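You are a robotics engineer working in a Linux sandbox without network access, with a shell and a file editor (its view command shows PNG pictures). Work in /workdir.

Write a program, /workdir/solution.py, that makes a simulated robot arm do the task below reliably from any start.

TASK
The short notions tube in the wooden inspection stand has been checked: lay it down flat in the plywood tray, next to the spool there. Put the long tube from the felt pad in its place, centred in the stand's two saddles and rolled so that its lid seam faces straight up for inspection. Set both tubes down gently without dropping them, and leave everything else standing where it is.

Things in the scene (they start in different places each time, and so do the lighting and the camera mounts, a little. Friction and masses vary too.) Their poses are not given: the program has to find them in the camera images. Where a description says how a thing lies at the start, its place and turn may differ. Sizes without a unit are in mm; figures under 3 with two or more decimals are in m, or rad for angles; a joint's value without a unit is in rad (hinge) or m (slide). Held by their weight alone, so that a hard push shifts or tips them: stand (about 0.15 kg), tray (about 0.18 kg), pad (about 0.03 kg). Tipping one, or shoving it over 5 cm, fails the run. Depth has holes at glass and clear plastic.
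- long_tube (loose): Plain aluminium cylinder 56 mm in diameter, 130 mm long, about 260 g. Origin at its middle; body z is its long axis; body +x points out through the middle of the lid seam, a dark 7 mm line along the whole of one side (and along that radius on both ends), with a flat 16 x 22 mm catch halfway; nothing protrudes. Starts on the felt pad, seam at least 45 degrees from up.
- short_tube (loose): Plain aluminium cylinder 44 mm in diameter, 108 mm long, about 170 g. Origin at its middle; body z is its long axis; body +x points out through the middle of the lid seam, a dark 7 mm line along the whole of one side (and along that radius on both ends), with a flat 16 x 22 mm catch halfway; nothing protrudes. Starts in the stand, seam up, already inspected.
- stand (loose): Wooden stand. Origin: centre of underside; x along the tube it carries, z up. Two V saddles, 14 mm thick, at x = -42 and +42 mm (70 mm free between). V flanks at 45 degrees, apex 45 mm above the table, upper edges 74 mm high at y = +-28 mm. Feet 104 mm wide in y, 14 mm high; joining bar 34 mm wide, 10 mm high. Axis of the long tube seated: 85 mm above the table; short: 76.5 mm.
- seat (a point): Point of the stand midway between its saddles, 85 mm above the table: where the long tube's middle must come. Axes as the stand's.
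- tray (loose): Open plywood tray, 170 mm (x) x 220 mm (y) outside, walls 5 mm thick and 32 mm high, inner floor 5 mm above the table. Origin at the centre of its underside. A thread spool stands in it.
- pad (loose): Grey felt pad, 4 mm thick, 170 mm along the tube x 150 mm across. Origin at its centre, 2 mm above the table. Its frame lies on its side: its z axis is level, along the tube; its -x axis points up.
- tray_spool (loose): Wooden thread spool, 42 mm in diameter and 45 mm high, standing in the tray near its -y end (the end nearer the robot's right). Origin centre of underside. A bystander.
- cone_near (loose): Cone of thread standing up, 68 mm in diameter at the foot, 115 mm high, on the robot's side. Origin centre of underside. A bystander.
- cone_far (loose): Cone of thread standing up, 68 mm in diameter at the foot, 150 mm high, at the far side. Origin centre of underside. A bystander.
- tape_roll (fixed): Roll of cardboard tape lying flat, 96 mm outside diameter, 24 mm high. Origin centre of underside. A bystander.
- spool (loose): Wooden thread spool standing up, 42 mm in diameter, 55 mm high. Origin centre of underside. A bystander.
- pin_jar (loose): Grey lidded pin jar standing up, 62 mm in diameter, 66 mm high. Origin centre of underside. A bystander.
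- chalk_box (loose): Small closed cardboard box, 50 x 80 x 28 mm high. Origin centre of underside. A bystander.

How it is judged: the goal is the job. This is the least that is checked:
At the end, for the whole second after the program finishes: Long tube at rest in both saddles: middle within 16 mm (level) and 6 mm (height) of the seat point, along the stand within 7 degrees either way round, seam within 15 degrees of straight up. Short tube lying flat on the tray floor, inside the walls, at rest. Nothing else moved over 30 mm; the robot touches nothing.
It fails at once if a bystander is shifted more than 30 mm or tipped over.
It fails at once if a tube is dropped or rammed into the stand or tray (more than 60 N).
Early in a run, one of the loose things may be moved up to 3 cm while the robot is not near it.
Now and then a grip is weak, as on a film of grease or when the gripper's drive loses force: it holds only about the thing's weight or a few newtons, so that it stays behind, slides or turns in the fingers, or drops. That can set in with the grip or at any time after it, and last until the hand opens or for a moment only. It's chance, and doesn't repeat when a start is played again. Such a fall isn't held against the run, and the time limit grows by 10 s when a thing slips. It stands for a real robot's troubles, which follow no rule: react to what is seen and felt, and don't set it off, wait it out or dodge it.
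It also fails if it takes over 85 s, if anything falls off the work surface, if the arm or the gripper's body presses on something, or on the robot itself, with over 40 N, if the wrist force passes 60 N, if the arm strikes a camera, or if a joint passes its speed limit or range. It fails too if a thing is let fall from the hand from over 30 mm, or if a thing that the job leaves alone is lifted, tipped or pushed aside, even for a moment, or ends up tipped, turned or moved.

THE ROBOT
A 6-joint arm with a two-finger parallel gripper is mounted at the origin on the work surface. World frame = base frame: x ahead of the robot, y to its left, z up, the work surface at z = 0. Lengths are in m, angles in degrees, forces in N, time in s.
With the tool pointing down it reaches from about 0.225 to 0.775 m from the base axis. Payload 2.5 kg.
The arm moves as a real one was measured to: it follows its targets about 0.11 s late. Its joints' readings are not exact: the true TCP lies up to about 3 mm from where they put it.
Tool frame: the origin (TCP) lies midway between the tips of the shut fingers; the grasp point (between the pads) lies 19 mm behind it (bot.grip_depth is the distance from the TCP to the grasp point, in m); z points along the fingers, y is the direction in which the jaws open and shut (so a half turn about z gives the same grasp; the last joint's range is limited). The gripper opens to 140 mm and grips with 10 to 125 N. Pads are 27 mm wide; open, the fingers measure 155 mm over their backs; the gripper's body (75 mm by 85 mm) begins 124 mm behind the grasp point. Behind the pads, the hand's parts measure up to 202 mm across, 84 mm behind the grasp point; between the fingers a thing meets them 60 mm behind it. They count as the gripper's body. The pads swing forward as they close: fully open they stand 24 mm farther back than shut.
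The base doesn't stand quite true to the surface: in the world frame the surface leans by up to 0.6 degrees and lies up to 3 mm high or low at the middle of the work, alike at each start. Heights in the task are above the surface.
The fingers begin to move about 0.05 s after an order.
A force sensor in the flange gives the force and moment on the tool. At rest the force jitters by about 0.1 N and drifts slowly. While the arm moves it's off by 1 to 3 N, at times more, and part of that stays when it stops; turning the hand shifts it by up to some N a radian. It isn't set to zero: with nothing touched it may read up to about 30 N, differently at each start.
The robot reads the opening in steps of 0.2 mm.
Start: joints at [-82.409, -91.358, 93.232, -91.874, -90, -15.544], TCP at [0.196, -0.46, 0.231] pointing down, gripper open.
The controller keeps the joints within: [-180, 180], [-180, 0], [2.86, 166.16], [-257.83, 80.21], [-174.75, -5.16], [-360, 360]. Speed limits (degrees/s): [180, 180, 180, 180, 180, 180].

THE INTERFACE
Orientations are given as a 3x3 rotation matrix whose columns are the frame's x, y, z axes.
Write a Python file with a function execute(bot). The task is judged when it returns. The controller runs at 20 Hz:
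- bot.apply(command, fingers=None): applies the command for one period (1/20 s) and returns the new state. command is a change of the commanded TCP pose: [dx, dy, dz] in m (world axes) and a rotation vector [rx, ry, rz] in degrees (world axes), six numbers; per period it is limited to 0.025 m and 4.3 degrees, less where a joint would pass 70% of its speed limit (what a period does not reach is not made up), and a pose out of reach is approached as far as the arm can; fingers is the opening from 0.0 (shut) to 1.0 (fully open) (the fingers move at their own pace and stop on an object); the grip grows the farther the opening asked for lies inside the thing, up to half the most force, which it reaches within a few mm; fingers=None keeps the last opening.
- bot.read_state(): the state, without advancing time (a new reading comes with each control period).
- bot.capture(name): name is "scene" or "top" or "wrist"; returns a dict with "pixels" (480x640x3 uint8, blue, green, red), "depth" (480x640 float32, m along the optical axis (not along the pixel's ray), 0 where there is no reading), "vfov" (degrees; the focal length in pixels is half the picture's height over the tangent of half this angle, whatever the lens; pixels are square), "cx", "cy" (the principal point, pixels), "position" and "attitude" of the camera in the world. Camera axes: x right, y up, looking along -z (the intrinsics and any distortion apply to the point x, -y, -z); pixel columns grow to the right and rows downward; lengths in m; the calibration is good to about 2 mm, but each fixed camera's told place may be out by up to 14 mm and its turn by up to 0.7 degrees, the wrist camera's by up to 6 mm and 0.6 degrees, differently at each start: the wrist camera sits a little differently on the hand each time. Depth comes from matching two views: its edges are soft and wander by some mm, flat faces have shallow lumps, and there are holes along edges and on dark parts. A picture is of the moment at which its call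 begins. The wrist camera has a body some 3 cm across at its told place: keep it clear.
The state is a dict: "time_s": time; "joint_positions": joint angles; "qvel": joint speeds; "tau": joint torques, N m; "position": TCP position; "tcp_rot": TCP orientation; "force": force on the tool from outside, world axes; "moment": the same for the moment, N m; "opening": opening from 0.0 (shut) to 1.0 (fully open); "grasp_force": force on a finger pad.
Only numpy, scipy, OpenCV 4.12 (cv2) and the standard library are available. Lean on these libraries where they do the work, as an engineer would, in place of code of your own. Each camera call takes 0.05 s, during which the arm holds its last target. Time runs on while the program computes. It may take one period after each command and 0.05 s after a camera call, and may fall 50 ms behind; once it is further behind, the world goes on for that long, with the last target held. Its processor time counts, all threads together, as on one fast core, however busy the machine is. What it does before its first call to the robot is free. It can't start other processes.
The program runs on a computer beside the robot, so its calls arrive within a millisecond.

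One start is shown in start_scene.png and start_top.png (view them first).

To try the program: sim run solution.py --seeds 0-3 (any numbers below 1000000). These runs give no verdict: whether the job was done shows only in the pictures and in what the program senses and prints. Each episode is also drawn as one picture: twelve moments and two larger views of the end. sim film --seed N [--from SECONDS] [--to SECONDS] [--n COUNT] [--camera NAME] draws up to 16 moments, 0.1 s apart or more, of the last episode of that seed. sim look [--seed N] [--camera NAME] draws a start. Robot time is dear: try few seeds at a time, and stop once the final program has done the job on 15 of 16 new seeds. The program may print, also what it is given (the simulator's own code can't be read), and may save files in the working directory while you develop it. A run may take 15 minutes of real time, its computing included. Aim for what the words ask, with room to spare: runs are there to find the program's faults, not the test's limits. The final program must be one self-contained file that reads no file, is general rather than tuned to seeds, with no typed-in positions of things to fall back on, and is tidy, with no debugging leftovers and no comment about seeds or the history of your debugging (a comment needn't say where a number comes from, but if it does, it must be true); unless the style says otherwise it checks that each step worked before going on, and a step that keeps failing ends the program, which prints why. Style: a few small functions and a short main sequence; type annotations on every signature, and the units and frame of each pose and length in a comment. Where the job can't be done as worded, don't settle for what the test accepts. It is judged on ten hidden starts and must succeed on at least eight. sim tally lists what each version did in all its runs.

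View /workdir/start_scene.png

View /workdir/start_top.png

```bash
cd /workdir; ls -la; sim --help; sim run --help; nproc; python3 -c "import matplotlib; print(matplotlib.__version__)"
```

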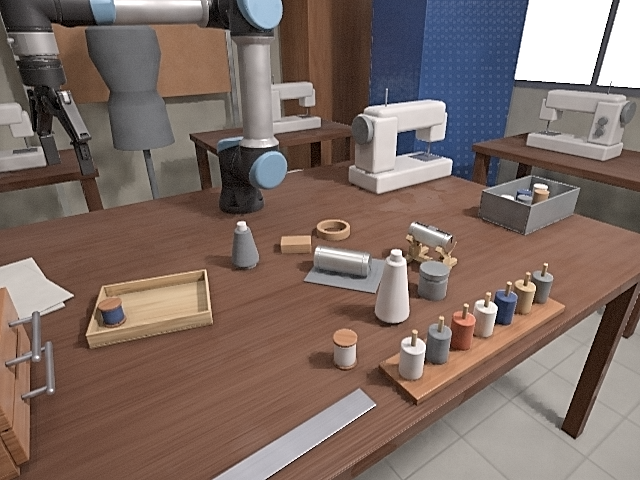

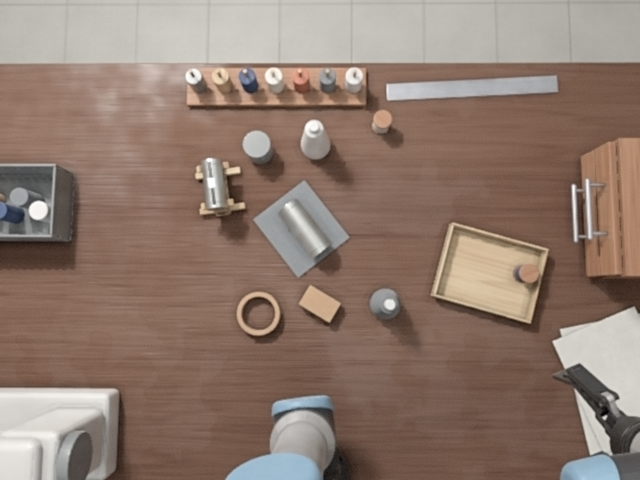

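```text
total 836
drwxr-xr-x  3 agent agent   4096 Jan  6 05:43 .
drwxr-xr-x 23 root  root    4096 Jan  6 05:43 ..
drwxr-xr-x  2 agent agent   4096 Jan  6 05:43 pics
-rw-r--r--  1 agent agent 469603 Jan  1  1970 start_scene.png
-rw-r--r--  1 agent agent 371185 Jan  1  1970 start_top.png
usage: sim [-h] {run,look,film,tally} ...

positional arguments:
  {run,look,film,tally}

options:
  -h, --help            show this help message and exit
usage: sim run [-h] [--seeds SEEDS] [--film] program

positional arguments:
  program

options:
  -h, --help     show this help message and exit
  --seeds SEEDS
  --film
4
Traceback (most recent call last):
  File "<string>", line 1, in <module>
    import matplotlib; print(matplotlib.__version__)
    ^^^^^^^^^^^^^^^^^
ModuleNotFoundError: No module named 'matplotlib'
```

```bash
cd /workdir; sim look --help; sim film --help; for s in 1 2 3 4 5 6; do sim look --seed $s --camera top; done; sim look --seed 1 --camera wrist; ls pics; sim tally
```

```text
usage: sim look [-h] [--seed SEED] [--camera CAMERA]

options:
  -h, --help       show this help message and exit
  --seed SEED
  --camera CAMERA
usage: sim film [-h] [--seed SEED] [--from START] [--to STOP] [--n N]
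                [--camera CAMERA]

options:
  -h, --help       show this help message and exit
  --seed SEED
  --from START
  --to STOP
  --n N
  --camera CAMERA
picture: /workdir/pics/look_1.png
picture: /workdir/pics/look_2.png
picture: /workdir/pics/look_3.png
picture: /workdir/pics/look_4.png
picture: /workdir/pics/look_5.png
picture: /workdir/pics/look_6.png
picture: /workdir/pics/look_7.png
look_1.png
look_2.png
look_3.png
look_4.png
look_5.png
look_6.png
look_7.png
no runs yet
```

```bash
cd /workdir; python3 -c "
import cv2,numpy as np
im=[cv2.imread(f'pics/look_{i}.png') for i in range(1,8)]
print([i.shape for i in im])
cv2.imwrite('m.png',np.vstack([np.hstack(im[0:2]),np.hstack(im[2:4]),np.hstack(im[4:6])]))"
```

View /workdir/m.png

View /workdir/pics/look_7.png

```text
[(480, 640, 3), (480, 640, 3), (480, 640, 3), (480, 640, 3), (480, 640, 3), (480, 640, 3), (480, 640, 3)]
```

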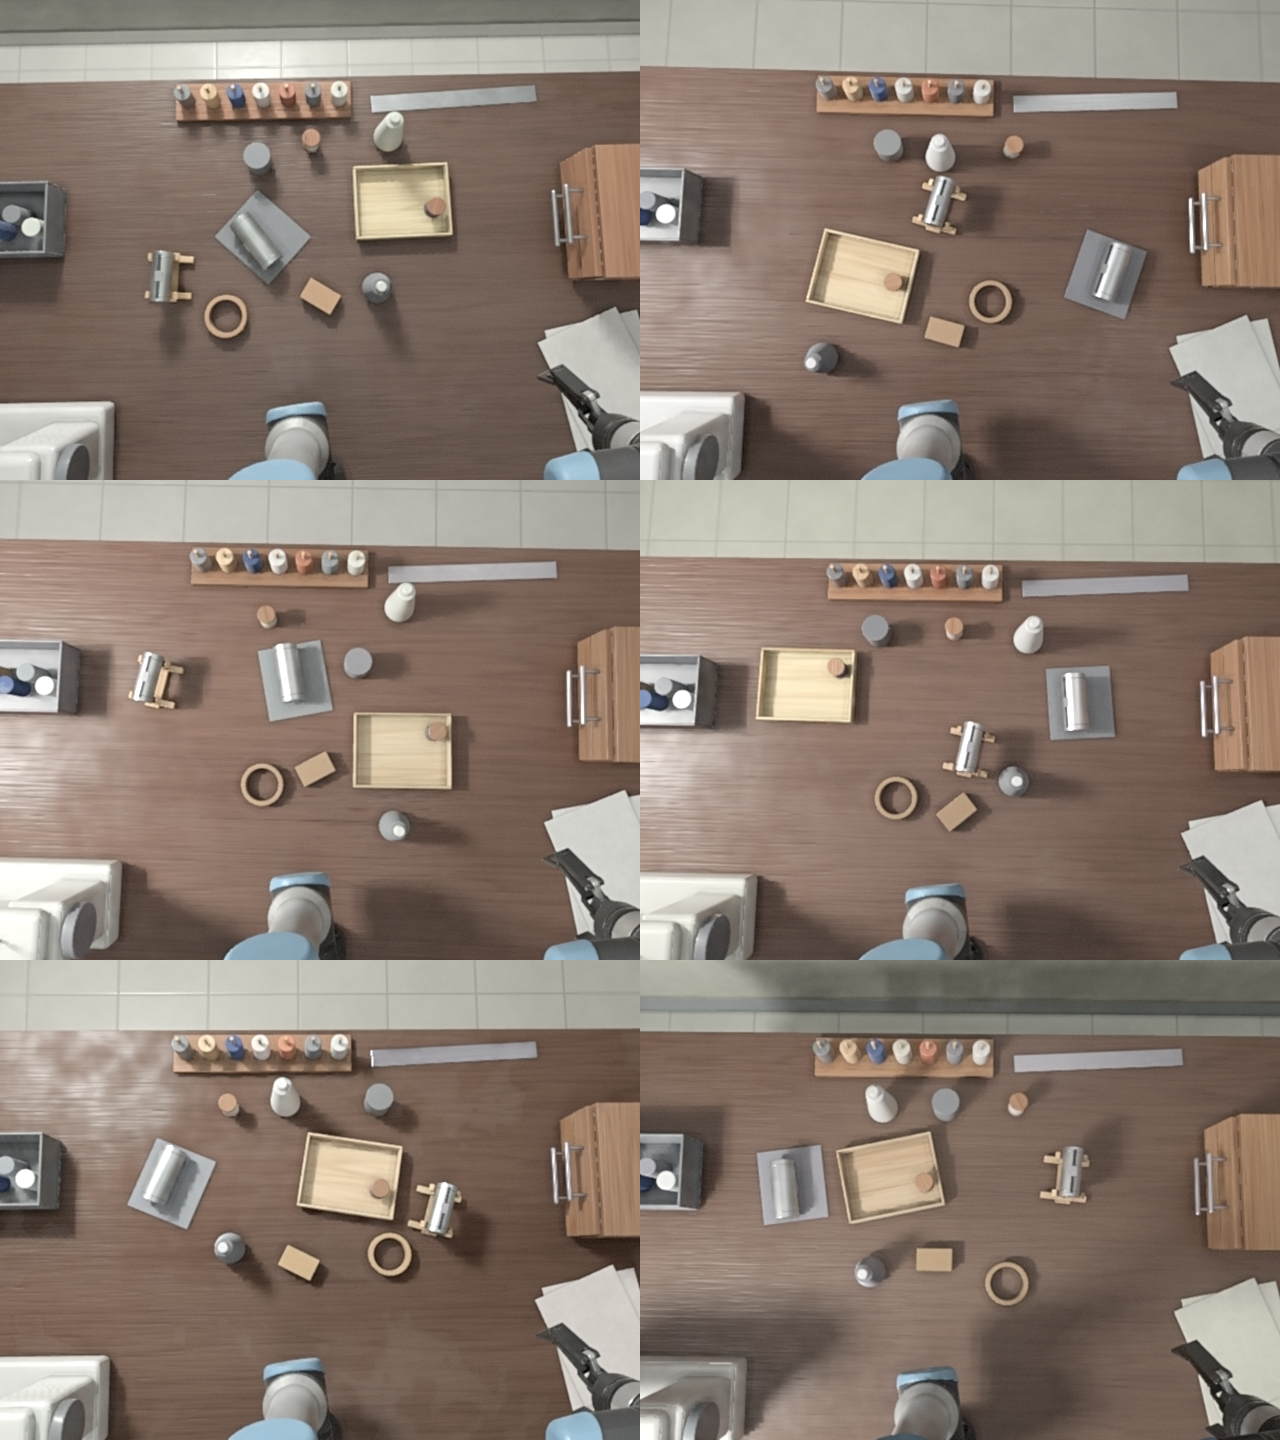

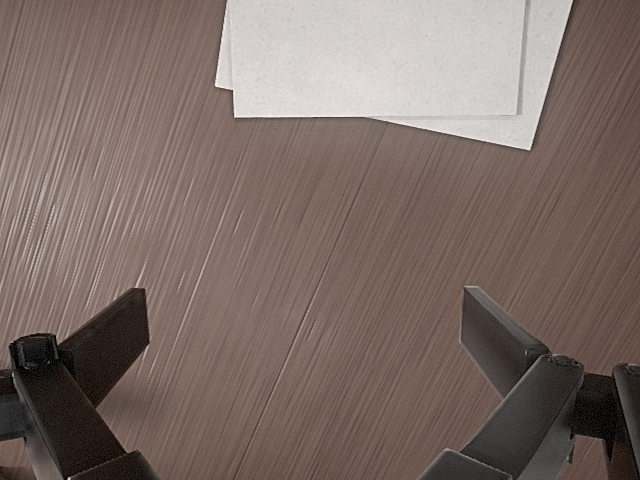

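```bash
cd /workdir; mkdir -p data; cat > grab.py <<'E'
import pickle,time,numpy as np
def execute(bot):
    d={n:bot.capture(n) for n in ("top","scene","wrist")}
    d['state']=bot.read_state()
    pickle.dump(d,open(f'/workdir/data/start_{time.time():.2f}.pkl','wb'))
    print(d['state'],bot.grip_depth,[a for a in dir(bot) if not a.startswith('_')])
    for n in ("top","scene","wrist"): print(n,{k:v for k,v in d[n].items() if k not in('pixels','depth')})
E
time sim run grab.py --seeds 1; time sim run grab.py --seeds 2-6 | grep -v '^ ' | cut -c1-150; ls data pics
```

```text
seed 1: ran (1.45 s)
  peaks (forces smoothed over 0.04 s; joint_speed as a share of its limit): {'wrist_N': 0.02, 'joint_speed': 0.0}
  printed:
    {'time_s': 0.15, 'joint_positions': array([-82.40829049, -91.35812043,  93.23169242, -91.8730949 ,
           -90.00021046, -15.5441158 ]), 'qvel': array([-0.00939427,  0.05669042, -0.04092387,  0.02889761, -0.00507421,
           -0.04918347]), 'tau': array([-4.61488455e-02, -2.23172248e+01, -2.37115059e+01, -2.73227075e+00,
            2.41843850e-02, -1.37133681e-03]), 'position': array([ 0.19646492, -0.4597891 ,  0.23119766]), 'tcp_rot': array([[ 3.92912176e-01, -9.19576001e-01, -4.74108579e-06],
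           [-9.19576001e-01, -3.92912176e-01,  7.76852975e-06],
           [-9.00658386e-06,  1.30743878e-06, -1.00000000e+00]]), 'force': array([ 1.36936223, -9.23528078, -3.99962296]), 'moment': array([ 0.02584999, -0.0005156 ,  0.00855408]), 'grasp_force': 0.0, 'opening': 0.9995571428571428} 0.0188 ['PlanningError', 'apply', 'capture', 'grip_depth', 'read_state']
    top {'vfov': 48.813291269671325, 'cx': 321.45892269319114, 'cy': 238.45407037518163, 'position': array([ 0.40439624, -0.02954594,  1.22894318]), 'attitude': array([[-0.01985109,  0.99385185, -0.10892398],
           [-0.99969781, -0.02131077, -0.01225306],
           [-0.01449898,  0.10864783,  0.99397456]])}
    scene {'vfov': 62.32978713146432, 'cx': 323.3861418369563, 'cy': 236.19594681936462, 'position': array([ 1.21644349, -0.4888986 ,  0.47382455]), 'attitude': array([[ 0.56014071, -0.37513481,  0.73859072],
           [ 0.82826934,  0.23793551, -0.50730326],
           [ 0.01457015,  0.89591326,  0.44399002]])}
    wrist {'vfov': 54.102931051760294, 'cx': 314.9937455891936, 'cy': 247.32607965788617, 'position': array([ 0.22462774, -0.52843982,  0.45551977]), 'attitude': array([[-9.19752387e-01,  3.82903817e-01,  8.62566791e-02],
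           [-3.92498777e-01, -8.97550701e-01, -2.00866742e-01],
           [ 5.07100637e-04, -2.18603307e-01,  9.75813680e-01]])}
1 run
seed 2: ran (1.45 s)
seed 3: ran (1.45 s)
seed 4: ran (1.45 s)
seed 5: ran (1.45 s)
seed 6: ran (1.45 s)
5 run
data:
start_1799214291.01.pkl
start_1799214295.82.pkl
start_1799214295.85.pkl
start_1799214295.89.pkl
start_1799214299.47.pkl

pics:
look_1.png
look_2.png
look_3.png
look_4.png
look_5.png
look_6.png
look_7.png

real	0m3.959s
user	0m0.035s
sys	0m0.008s

real	0m8.467s
user	0m0.033s
sys	0m0.012s
```

```bash
cd /workdir; cat > viz.py <<'E'
import pickle,glob,cv2,numpy as np
def cloud(c):
    f=240/np.tan(np.radians(c['vfov'])/2)
    v,u=np.mgrid[:480,:640]
    d=c['depth']
    P=np.stack([(u-c['cx'])/f*d,-(v-c['cy'])/f*d,-d],-1)
    return P@c['attitude'].T+c['position']
def hz(c,lo=-.02,hi=.12):
    z=cloud(c)[...,2]
    im=cv2.applyColorMap(np.clip((z-lo)/(hi-lo)*255,0,255).astype(np.uint8),cv2.COLORMAP_TURBO)
    im[c['depth']==0]=0
    return im
if __name__=='__main__':
    fs=sorted(glob.glob('data/start*'))
    rows=[]
    for f in fs[:2]:
        d=pickle.load(open(f,'rb'))
        rows.append(np.hstack([hz(d[n]) for n in ('top','scene')]))
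    rows.append(np.hstack([hz(d['wrist'],-.01,.01),hz(d['top'],-.02,.02)]))
    cv2.imwrite('m.png',np.vstack(rows))
    for f in fs:
        d=pickle.load(open(f,'rb'));s=d['state'];c=d['wrist']
        print(s['tcp_rot'].T@(c['position']-s['position']),(s['tcp_rot'].T@c['attitude']).round(3).tolist(),c['vfov'],d['top']['position'],d['scene']['position'])
E
python3 viz.py
```

View /workdir/m.png

```text
[ 0.07419305  0.00107615 -0.22432277] [[-0.0, 0.976, 0.219], [1.0, 0.001, -0.0], [-0.001, 0.219, -0.976]] 54.102931051760294 [ 0.40439624 -0.02954594  1.22894318] [ 1.21644349 -0.4888986   0.47382455]
[ 0.0741938   0.00106916 -0.22431745] [[-0.0, 0.976, 0.219], [1.0, 0.001, -0.0], [-0.001, 0.219, -0.976]] 54.102931051760294 [ 0.41845289 -0.02025032  1.2188467 ] [ 1.22048162 -0.47714947  0.50246083]
[ 0.07418808  0.00106566 -0.22432761] [[-0.0, 0.976, 0.219], [1.0, 0.001, -0.0], [-0.001, 0.219, -0.976]] 54.102931051760294 [ 0.43500462 -0.03280093  1.24223994] [ 1.22888973 -0.47101493  0.49960341]
[ 0.07418627  0.00107817 -0.22432097] [[-0.0, 0.976, 0.219], [1.0, 0.001, -0.0], [-0.001, 0.219, -0.976]] 54.102931051760294 [ 0.40709208 -0.04380934  1.22873225] [ 1.22563912 -0.44839821  0.50625141]
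[ 0.07419259  0.00106992 -0.22432796] [[-0.0, 0.976, 0.219], [1.0, 0.001, -0.0], [-0.001, 0.219, -0.976]] 54.102931051760294 [ 0.44212205 -0.04430145  1.2267085 ] [ 1.21392241 -0.46911883  0.5114033 ]
```

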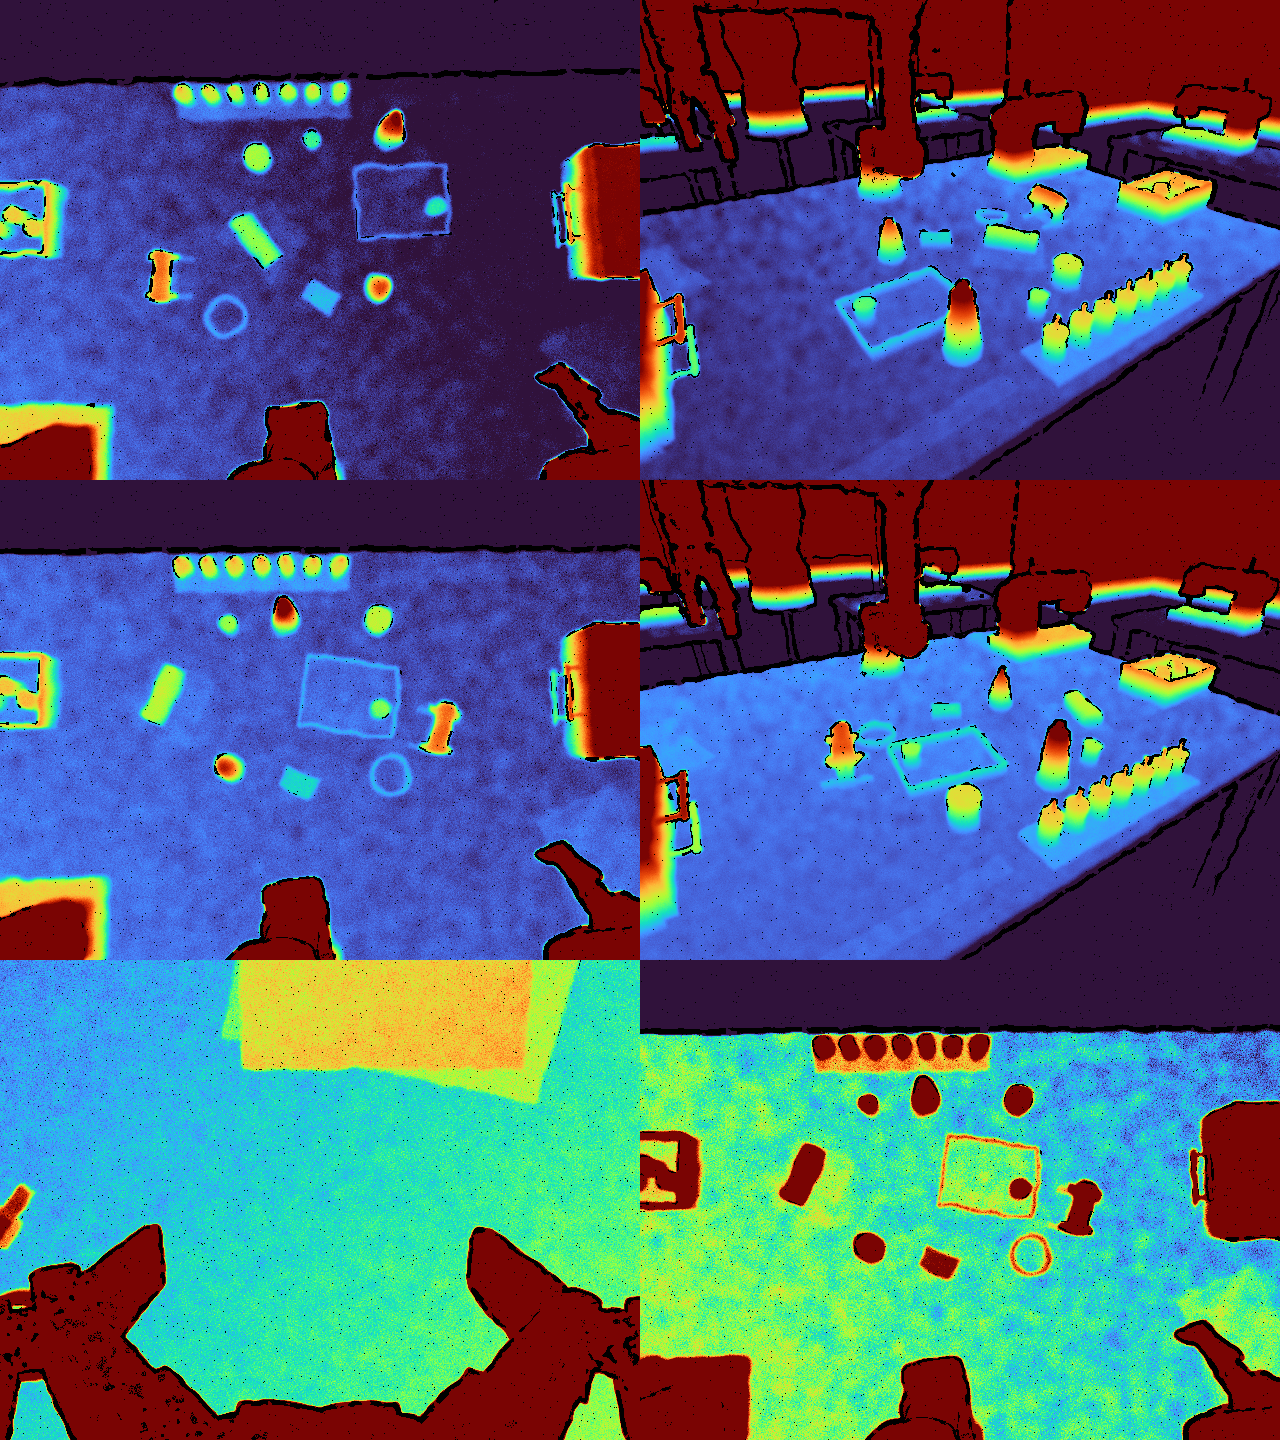

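```bash
cd /workdir; cat > f.py <<'E'
from viz import *
rows=[]
for f in sorted(glob.glob('data/start*')):
    d=pickle.load(open(f,'rb'));s=d['state'];c=d['wrist']
    P=(cloud(c)-s['position'])@s['tcp_rot']; m=(c['depth']>0)&(P[...,2]<0.02)
    p=P[m]*1000; col=c['pixels'][m]
    im=np.full((480,1600,3),255,np.uint8)
    def put(a,b):
        a=a.astype(int);b=b.astype(int);k=(a>=0)&(a<1600)&(b>=0)&(b<480); im[b[k],a[k]]=(0,0,0)
    for g in range(0,1600,40): im[:,g]=(255,220,220)
    for g in range(0,480,40): im[g]=(255,220,220)
    put(p[:,1]*4+440,p[:,2]*4+480)
    k=p[:,1]>50; put(p[k,0]*4+1040,p[k,2]*4+480)
    k=p[:,1]<-50; put(p[k,0]*4+1360,p[k,2]*4+480)
    rows.append(im)
    for sg in(1,-1):
        k=(p[:,1]*sg>55)&(p[:,2]>-60)&(p[:,1]*sg<85); q=p[k]
        print(len(q),np.percentile(q[:,1]*sg,[10,30,50]).round(1),np.percentile(q[:,0],[2,50,90,98]).round(1),np.percentile(q[:,2],[95,99]).round(1),end=' | ')
    print()
cv2.imwrite('m.png',np.vstack(rows[:3]))
def fk(q):
    T=np.diag([-1.,-1,1,1])
    for t,d,a,al in zip(np.radians(q),[.1625,0,0,.1333,.0997,.0996],[0,-.425,-.3922,0,0,0],np.radians([90,0,0,90,-90,0])):
        c,s,ca,sa=np.cos(t),np.sin(t),np.cos(al),np.sin(al)
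        T=T@np.array([[c,-s*ca,s*sa,a*c],[s,c*ca,-c*sa,a*s],[0,sa,ca,d],[0,0,0,1]])
    return T
print(fk(s['joint_positions']).round(4))
E
python3 f.py
```

View /workdir/m.png

```text
2168 [65.7 66.  66.2] [-23.4   2.3  12.   12.9] [-23.    3.6] | 2267 [73.5 73.8 74.1] [-18.1   1.5  11.5  12.1] [-27.3 -14.4] | 
2469 [71.1 71.5 71.8] [-13.6   7.9  18.1  18.8] [-22.4  -5. ] | 2472 [67.9 68.4 68.8] [-12.9   9.6  18.7  19.4] [-18.7   7.7] | 
2129 [69.6 70.  70.4] [-19.7   4.6  14.5  15.3] [-25.3  -6.1] | 2052 [69.5 69.9 70.2] [-18.4   4.7  14.   14.6] [-24.1  -3.7] | 
2502 [69.8 70.1 70.4] [-14.4   5.8  15.8  16.3] [-20.4  -2.3] | 2499 [69.6 70.  70.2] [-15.4   4.6  15.1  15.6] [-20.2   2. ] | 
2089 [71.5 71.8 72.2] [-17.6   3.8  14.   14.5] [-27.5 -12.6] | 1969 [67.6 68.  68.2] [-17.    4.4  14.   14.4] [-28.6 -13. ] | 
[[-0.9196 -0.3929  0.      0.1958]
 [-0.3929  0.9196  0.     -0.4598]
 [-0.      0.     -1.      0.475 ]
 [ 0.      0.      0.      1.    ]]
```

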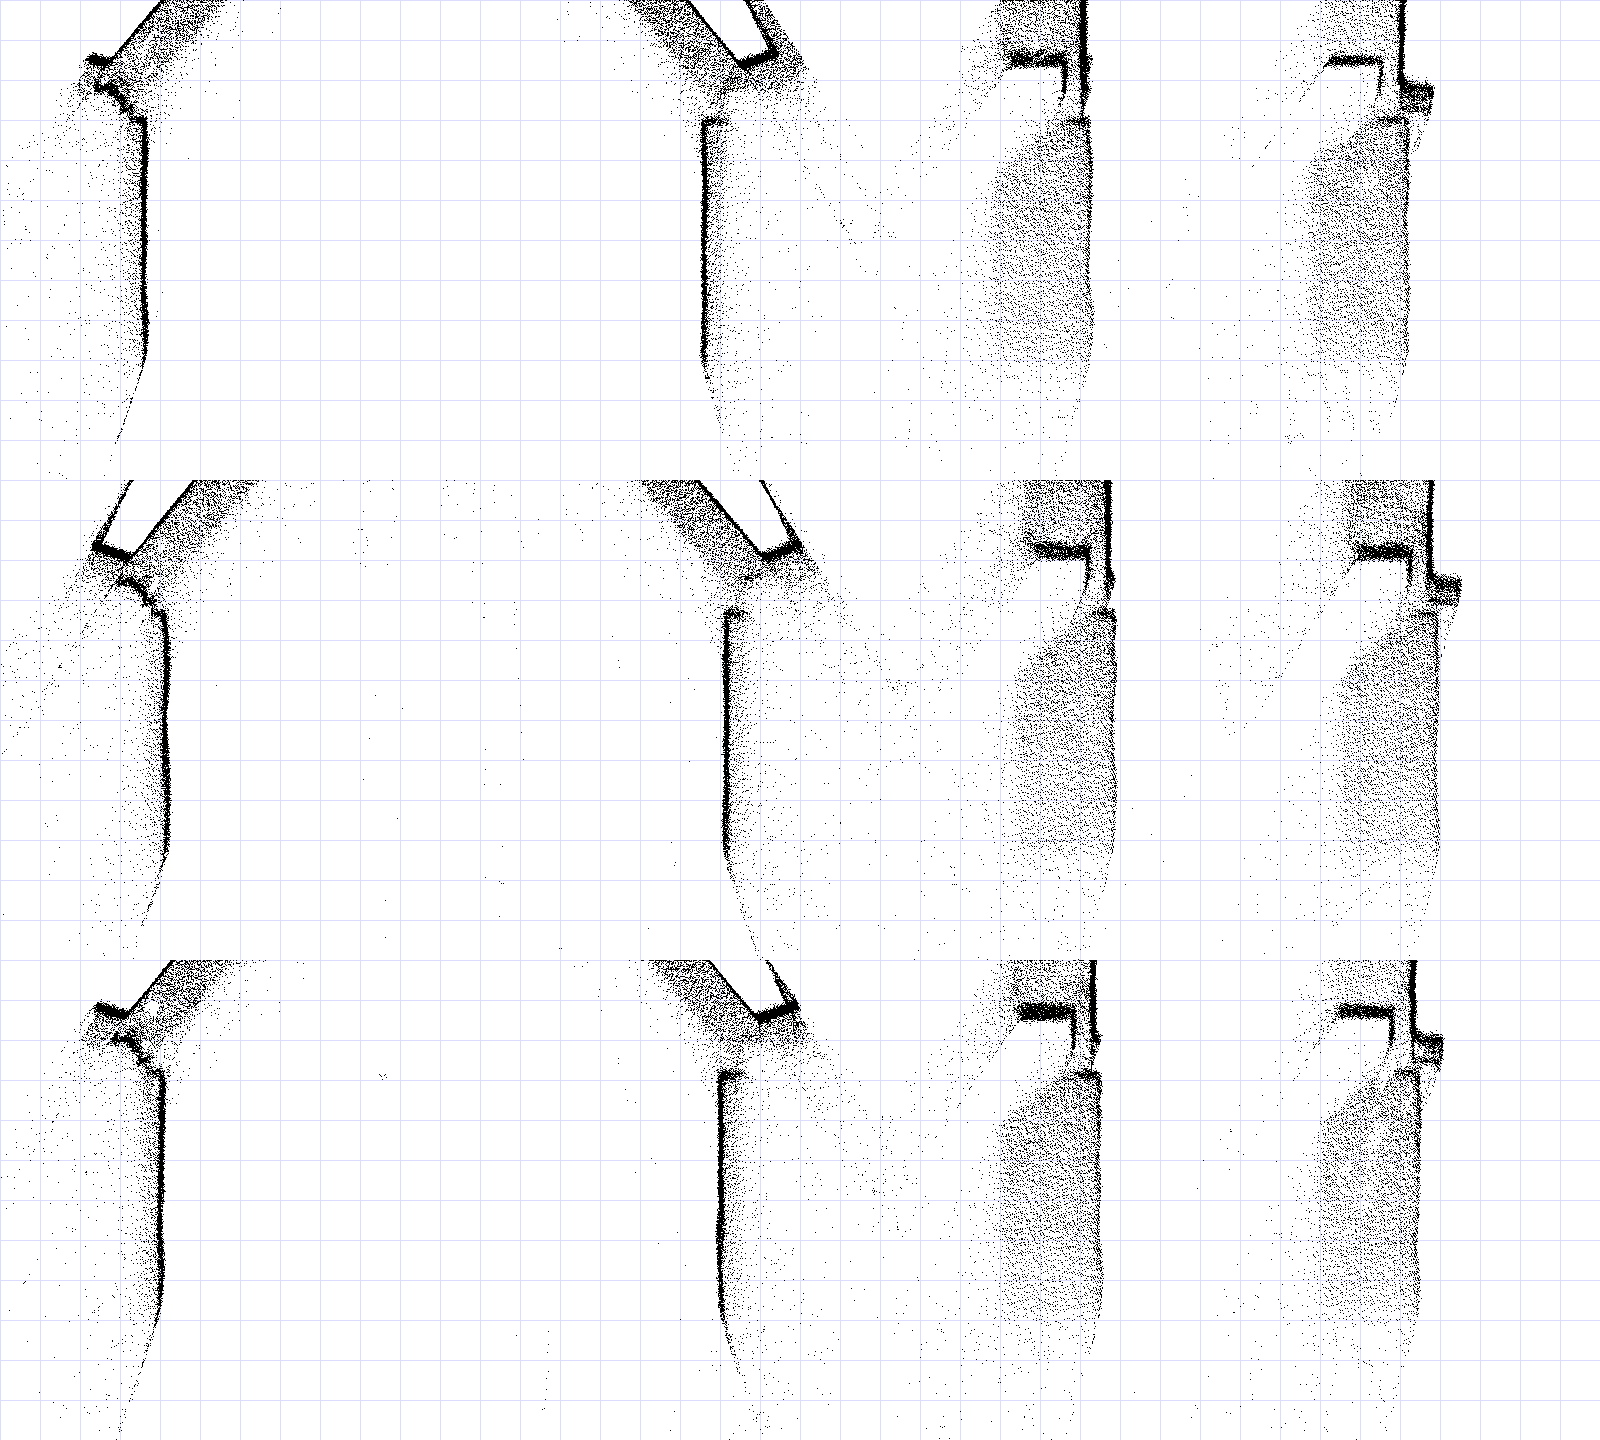

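```bash
cd /workdir; cat > base.py <<'E'
from __future__ import annotations
from dataclasses import dataclass
from typing import Any, Callable
import cv2, numpy as np
from scipy.optimize import least_squares
from scipy.spatial.transform import Rotation
Array=np.ndarray
UP=np.array([0,0,1.])
def pose(rot=np.eye(3),pos=(0,0,0)):
    T=np.eye(4);T[:3,:3]=rot;T[:3,3]=pos;return T
def turn(axis,deg): return pose(Rotation.from_euler(axis,deg,degrees=True).as_matrix())
def shift(x=0.,y=0.,z=0.): return pose(pos=(x,y,z))
def inside(T,p): return (p-T[:3,3])@T[:3,:3]
def box(p,c,h):
    q=np.abs(p-c)-h
    return np.linalg.norm(np.maximum(q,0),axis=-1)+np.minimum(q.max(-1),0)
def cam_points(c,edge=0.012):
    f=240/np.tan(np.radians(c['vfov'])/2)
    v,u=np.mgrid[:480,:640].astype(np.float32)
    d=c['depth']
    k=np.ones((3,3),np.uint8)
    ok=(d>0)&(cv2.dilate(d,k)-cv2.erode(np.where(d>0,d,np.float32(9)),k)<edge)
    return np.stack([(u-c['cx'])/f*d,-(v-c['cy'])/f*d,-d],-1)[ok]
def calibrate(shots,tool):
    told=np.linalg.inv(tool)@pose(shots[0]['attitude'],shots[0]['position'])
    p=np.vstack([cam_points(c,0.006) for c in shots])@told[:3,:3].T+told[:3,3]
    def pads(p):
        q=p.copy();q[:,1]=np.abs(q[:,1])
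        return box(q,(0,.0737,-.057),(.0135,.00375,.0328))
    p=p[(pads(p)<.009)]
    c=np.array([0,0,-.06])
    def M(x): return shift(*c)@pose(Rotation.from_rotvec(x[3:]).as_matrix(),x[:3])@shift(*-c)
    x=np.zeros(6)
    for sc,gate in((.002,.009),(.0005,.003),(.0003,.0012)):
        T=M(x);q=p[np.abs(pads(p@T[:3,:3].T+T[:3,3]))<gate]
        def res(x):
            T=M(x);return np.r_[pads(q@T[:3,:3].T+T[:3,3]),x[3:]*.03]
        x=least_squares(res,x,loss='soft_l1',f_scale=sc,x_scale=[.001]*3+[.01]*3).x
    return M(x)@told,x,len(q)
def table_plane(p):
    p=p[(np.abs(p[:,2])<.04)];p=p[::max(1,len(p)//4000)]
    A=np.c_[p[:,:2],np.ones(len(p))]
    co=np.array([0,0,np.median(p[:,2])])
    for g in(.015,.008,.004,.003,.002):
        k=np.abs(A@co-p[:,2])<g
        co=np.linalg.lstsq(A[k],p[k,2],rcond=None)[0]
    return co
CELL=.004
ORG=np.array([0.,-.8])
def height_map(c):
    p=cam_points(c,1)@c['attitude'].T+c['position']
    p=p[(p[:,0]>0)&(p[:,0]<.9)&(np.abs(p[:,1])<.79)]
    co=table_plane(p[(p[:,0]>.2)&(np.abs(p[:,1])<.5)])
    p[:,2]-=p[:,:2]@co[:2]+co[2]
    ij=np.round((p[:,:2]-ORG)/CELL).astype(int)
    H=np.full((230,400),-1,np.float32)
    np.maximum.at(H,(ij[:,0],ij[:,1]),p[:,2].astype(np.float32))
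    hole=H<-.5
    H[hole]=0
    return H,p
def sample(H,xy):
    g=((xy-ORG)/CELL).astype(np.float32)
    return cv2.remap(H,g[...,1],g[...,0],cv2.INTER_NEAREST)
def spot_tube(H,r,L):
    ij=np.argwhere((H>2*r-.012)&(H<.135));xy=ij*CELL+ORG
    rad=np.hypot(*xy.T);xy=xy[(rad>.23)&(rad<.79)]
    al=np.linspace(-1,1,9)*(L/2-.010)
    body=np.array([(a,b) for a in al for b in(-.55*r,0,.55*r)])
    prof=np.sqrt(r*r-body[:,1]**2)-r
    ring=np.array([(a,b) for a in al[1:-1] for b in(-r-.013,r+.013)]+[(a,b) for a in(-L/2-.010,L/2+.010) for b in(-.5*r,-.2*r,0,.2*r,.5*r)])
    best=[]
    for yaw in np.arange(-90,90,6):
        R=turn('z',yaw)[:2,:2]
        b=sample(H,xy[:,None]+body@R.T)-prof
        top=np.median(b,1)
        o=sample(H,xy[:,None]+ring@R.T)
        cost=np.minimum(np.abs(b-top[:,None])/.012,1).mean(1)+np.clip((o-top[:,None]+1.3*r)/(.8*r),0,1).mean(1)
        i=cost.argmin();best.append((cost[i],yaw,*xy[i],top[i]-r))
    return min(best)
def spot_tray(H):
    Hc=np.clip(H,0,.02)
    g=np.mgrid[-38:39,-38:39].transpose(1,2,0)*CELL
    i,j=np.mgrid[:H.shape[0],:H.shape[1]]
    rad=np.hypot(i*CELL+ORG[0],j*CELL+ORG[1])
    best=[]
    for yaw in np.arange(-90,90,3):
        d=box(g@turn('z',yaw)[:2,:2],0,(.0825,.1075))
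        wall=np.abs(d)<.004;near=(np.abs(d)>.010)&(np.abs(d)<.018)
        s=cv2.filter2D(Hc,-1,(wall/wall.sum()-near/near.sum()).astype(np.float32))
        s[(rad<.25)|(rad>.78)]=0
        k=np.unravel_index(s.argmax(),s.shape);best.append((s[k],yaw,*(np.array(k)*CELL+ORG)))
    return max(best)
E
cat > t.py <<'E'
from base import *
import pickle,glob,time
np.set_printoptions(precision=3,suppress=True,linewidth=150)
ims=[]
for f in sorted(glob.glob('data/start*')):
    d=pickle.load(open(f,'rb'));s=d['state'];tool=pose(s['tcp_rot'],s['position'])
    t=time.time();T,x,n=calibrate([d['wrist']],tool);print('cal',x[:3]*1000,np.degrees(x[3:]),n,time.time()-t)
    t=time.time();H,p=height_map(d['top'])
    a,b,c=spot_tube(H,.022,.108),spot_tube(H,.028,.13),spot_tray(H)
    print(np.array(a),np.array(b),np.array(c),time.time()-t)
    im=cv2.applyColorMap(np.clip(H/.15*255,0,255).astype(np.uint8),cv2.COLORMAP_TURBO)
    for o in a,b,c: cv2.circle(im,tuple(((np.array(o[2:4])-ORG)/CELL).astype(int)[::-1].tolist()),2,(255,255,255),-1)
    ims.append(cv2.resize(im,None,fx=2,fy=2))
cv2.imwrite('m.png',np.vstack([np.hstack(ims[:2]),np.hstack(ims[2:4])]))
E
python3 t.py
```

View /workdir/m.png

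```text
cal [1.463 3.915 7.608] [-0.044 -0.15   0.184] 9403 0.5880734920501709
[0.218 0.    0.46  0.336 0.077] [ 0.17  42.     0.54   0.14   0.034] [ 0.012  0.     0.628 -0.204] 0.8070902824401855
cal [-5.211 -1.529  5.885] [ 0.094 -0.307 -0.274] 8828 0.34194302558898926
[  0.211 -18.      0.504  -0.296   0.076] [  0.19  -24.      0.596   0.316   0.034] [ 0.011 -9.     0.588 -0.104] 0.7782397270202637
cal [-1.111 -0.189  8.364] [-0.393 -0.162  0.066] 9330 0.29692530632019043
[  0.221 -12.      0.604   0.368   0.077] [ 0.123 12.     0.628  0.06   0.033] [ 0.012  0.     0.456 -0.204] 0.8328878879547119
cal [-2.097 -0.19   6.754] [-0.215 -0.565  0.281] 8349 0.3814840316772461
[  0.154 -12.      0.472  -0.032   0.077] [ 0.135  0.     0.576 -0.276  0.032] [0.013 0.    0.624 0.348] 0.843498706817627
cal [-0.707 -2.002  8.053] [-0.179 -0.077  0.082] 9941 0.45978498458862305
[ 0.159 -6.     0.6   -0.28   0.079] [ 0.144 12.     0.56   0.36   0.034] [ 0.013 12.     0.596  0.124] 0.7363936901092529
```

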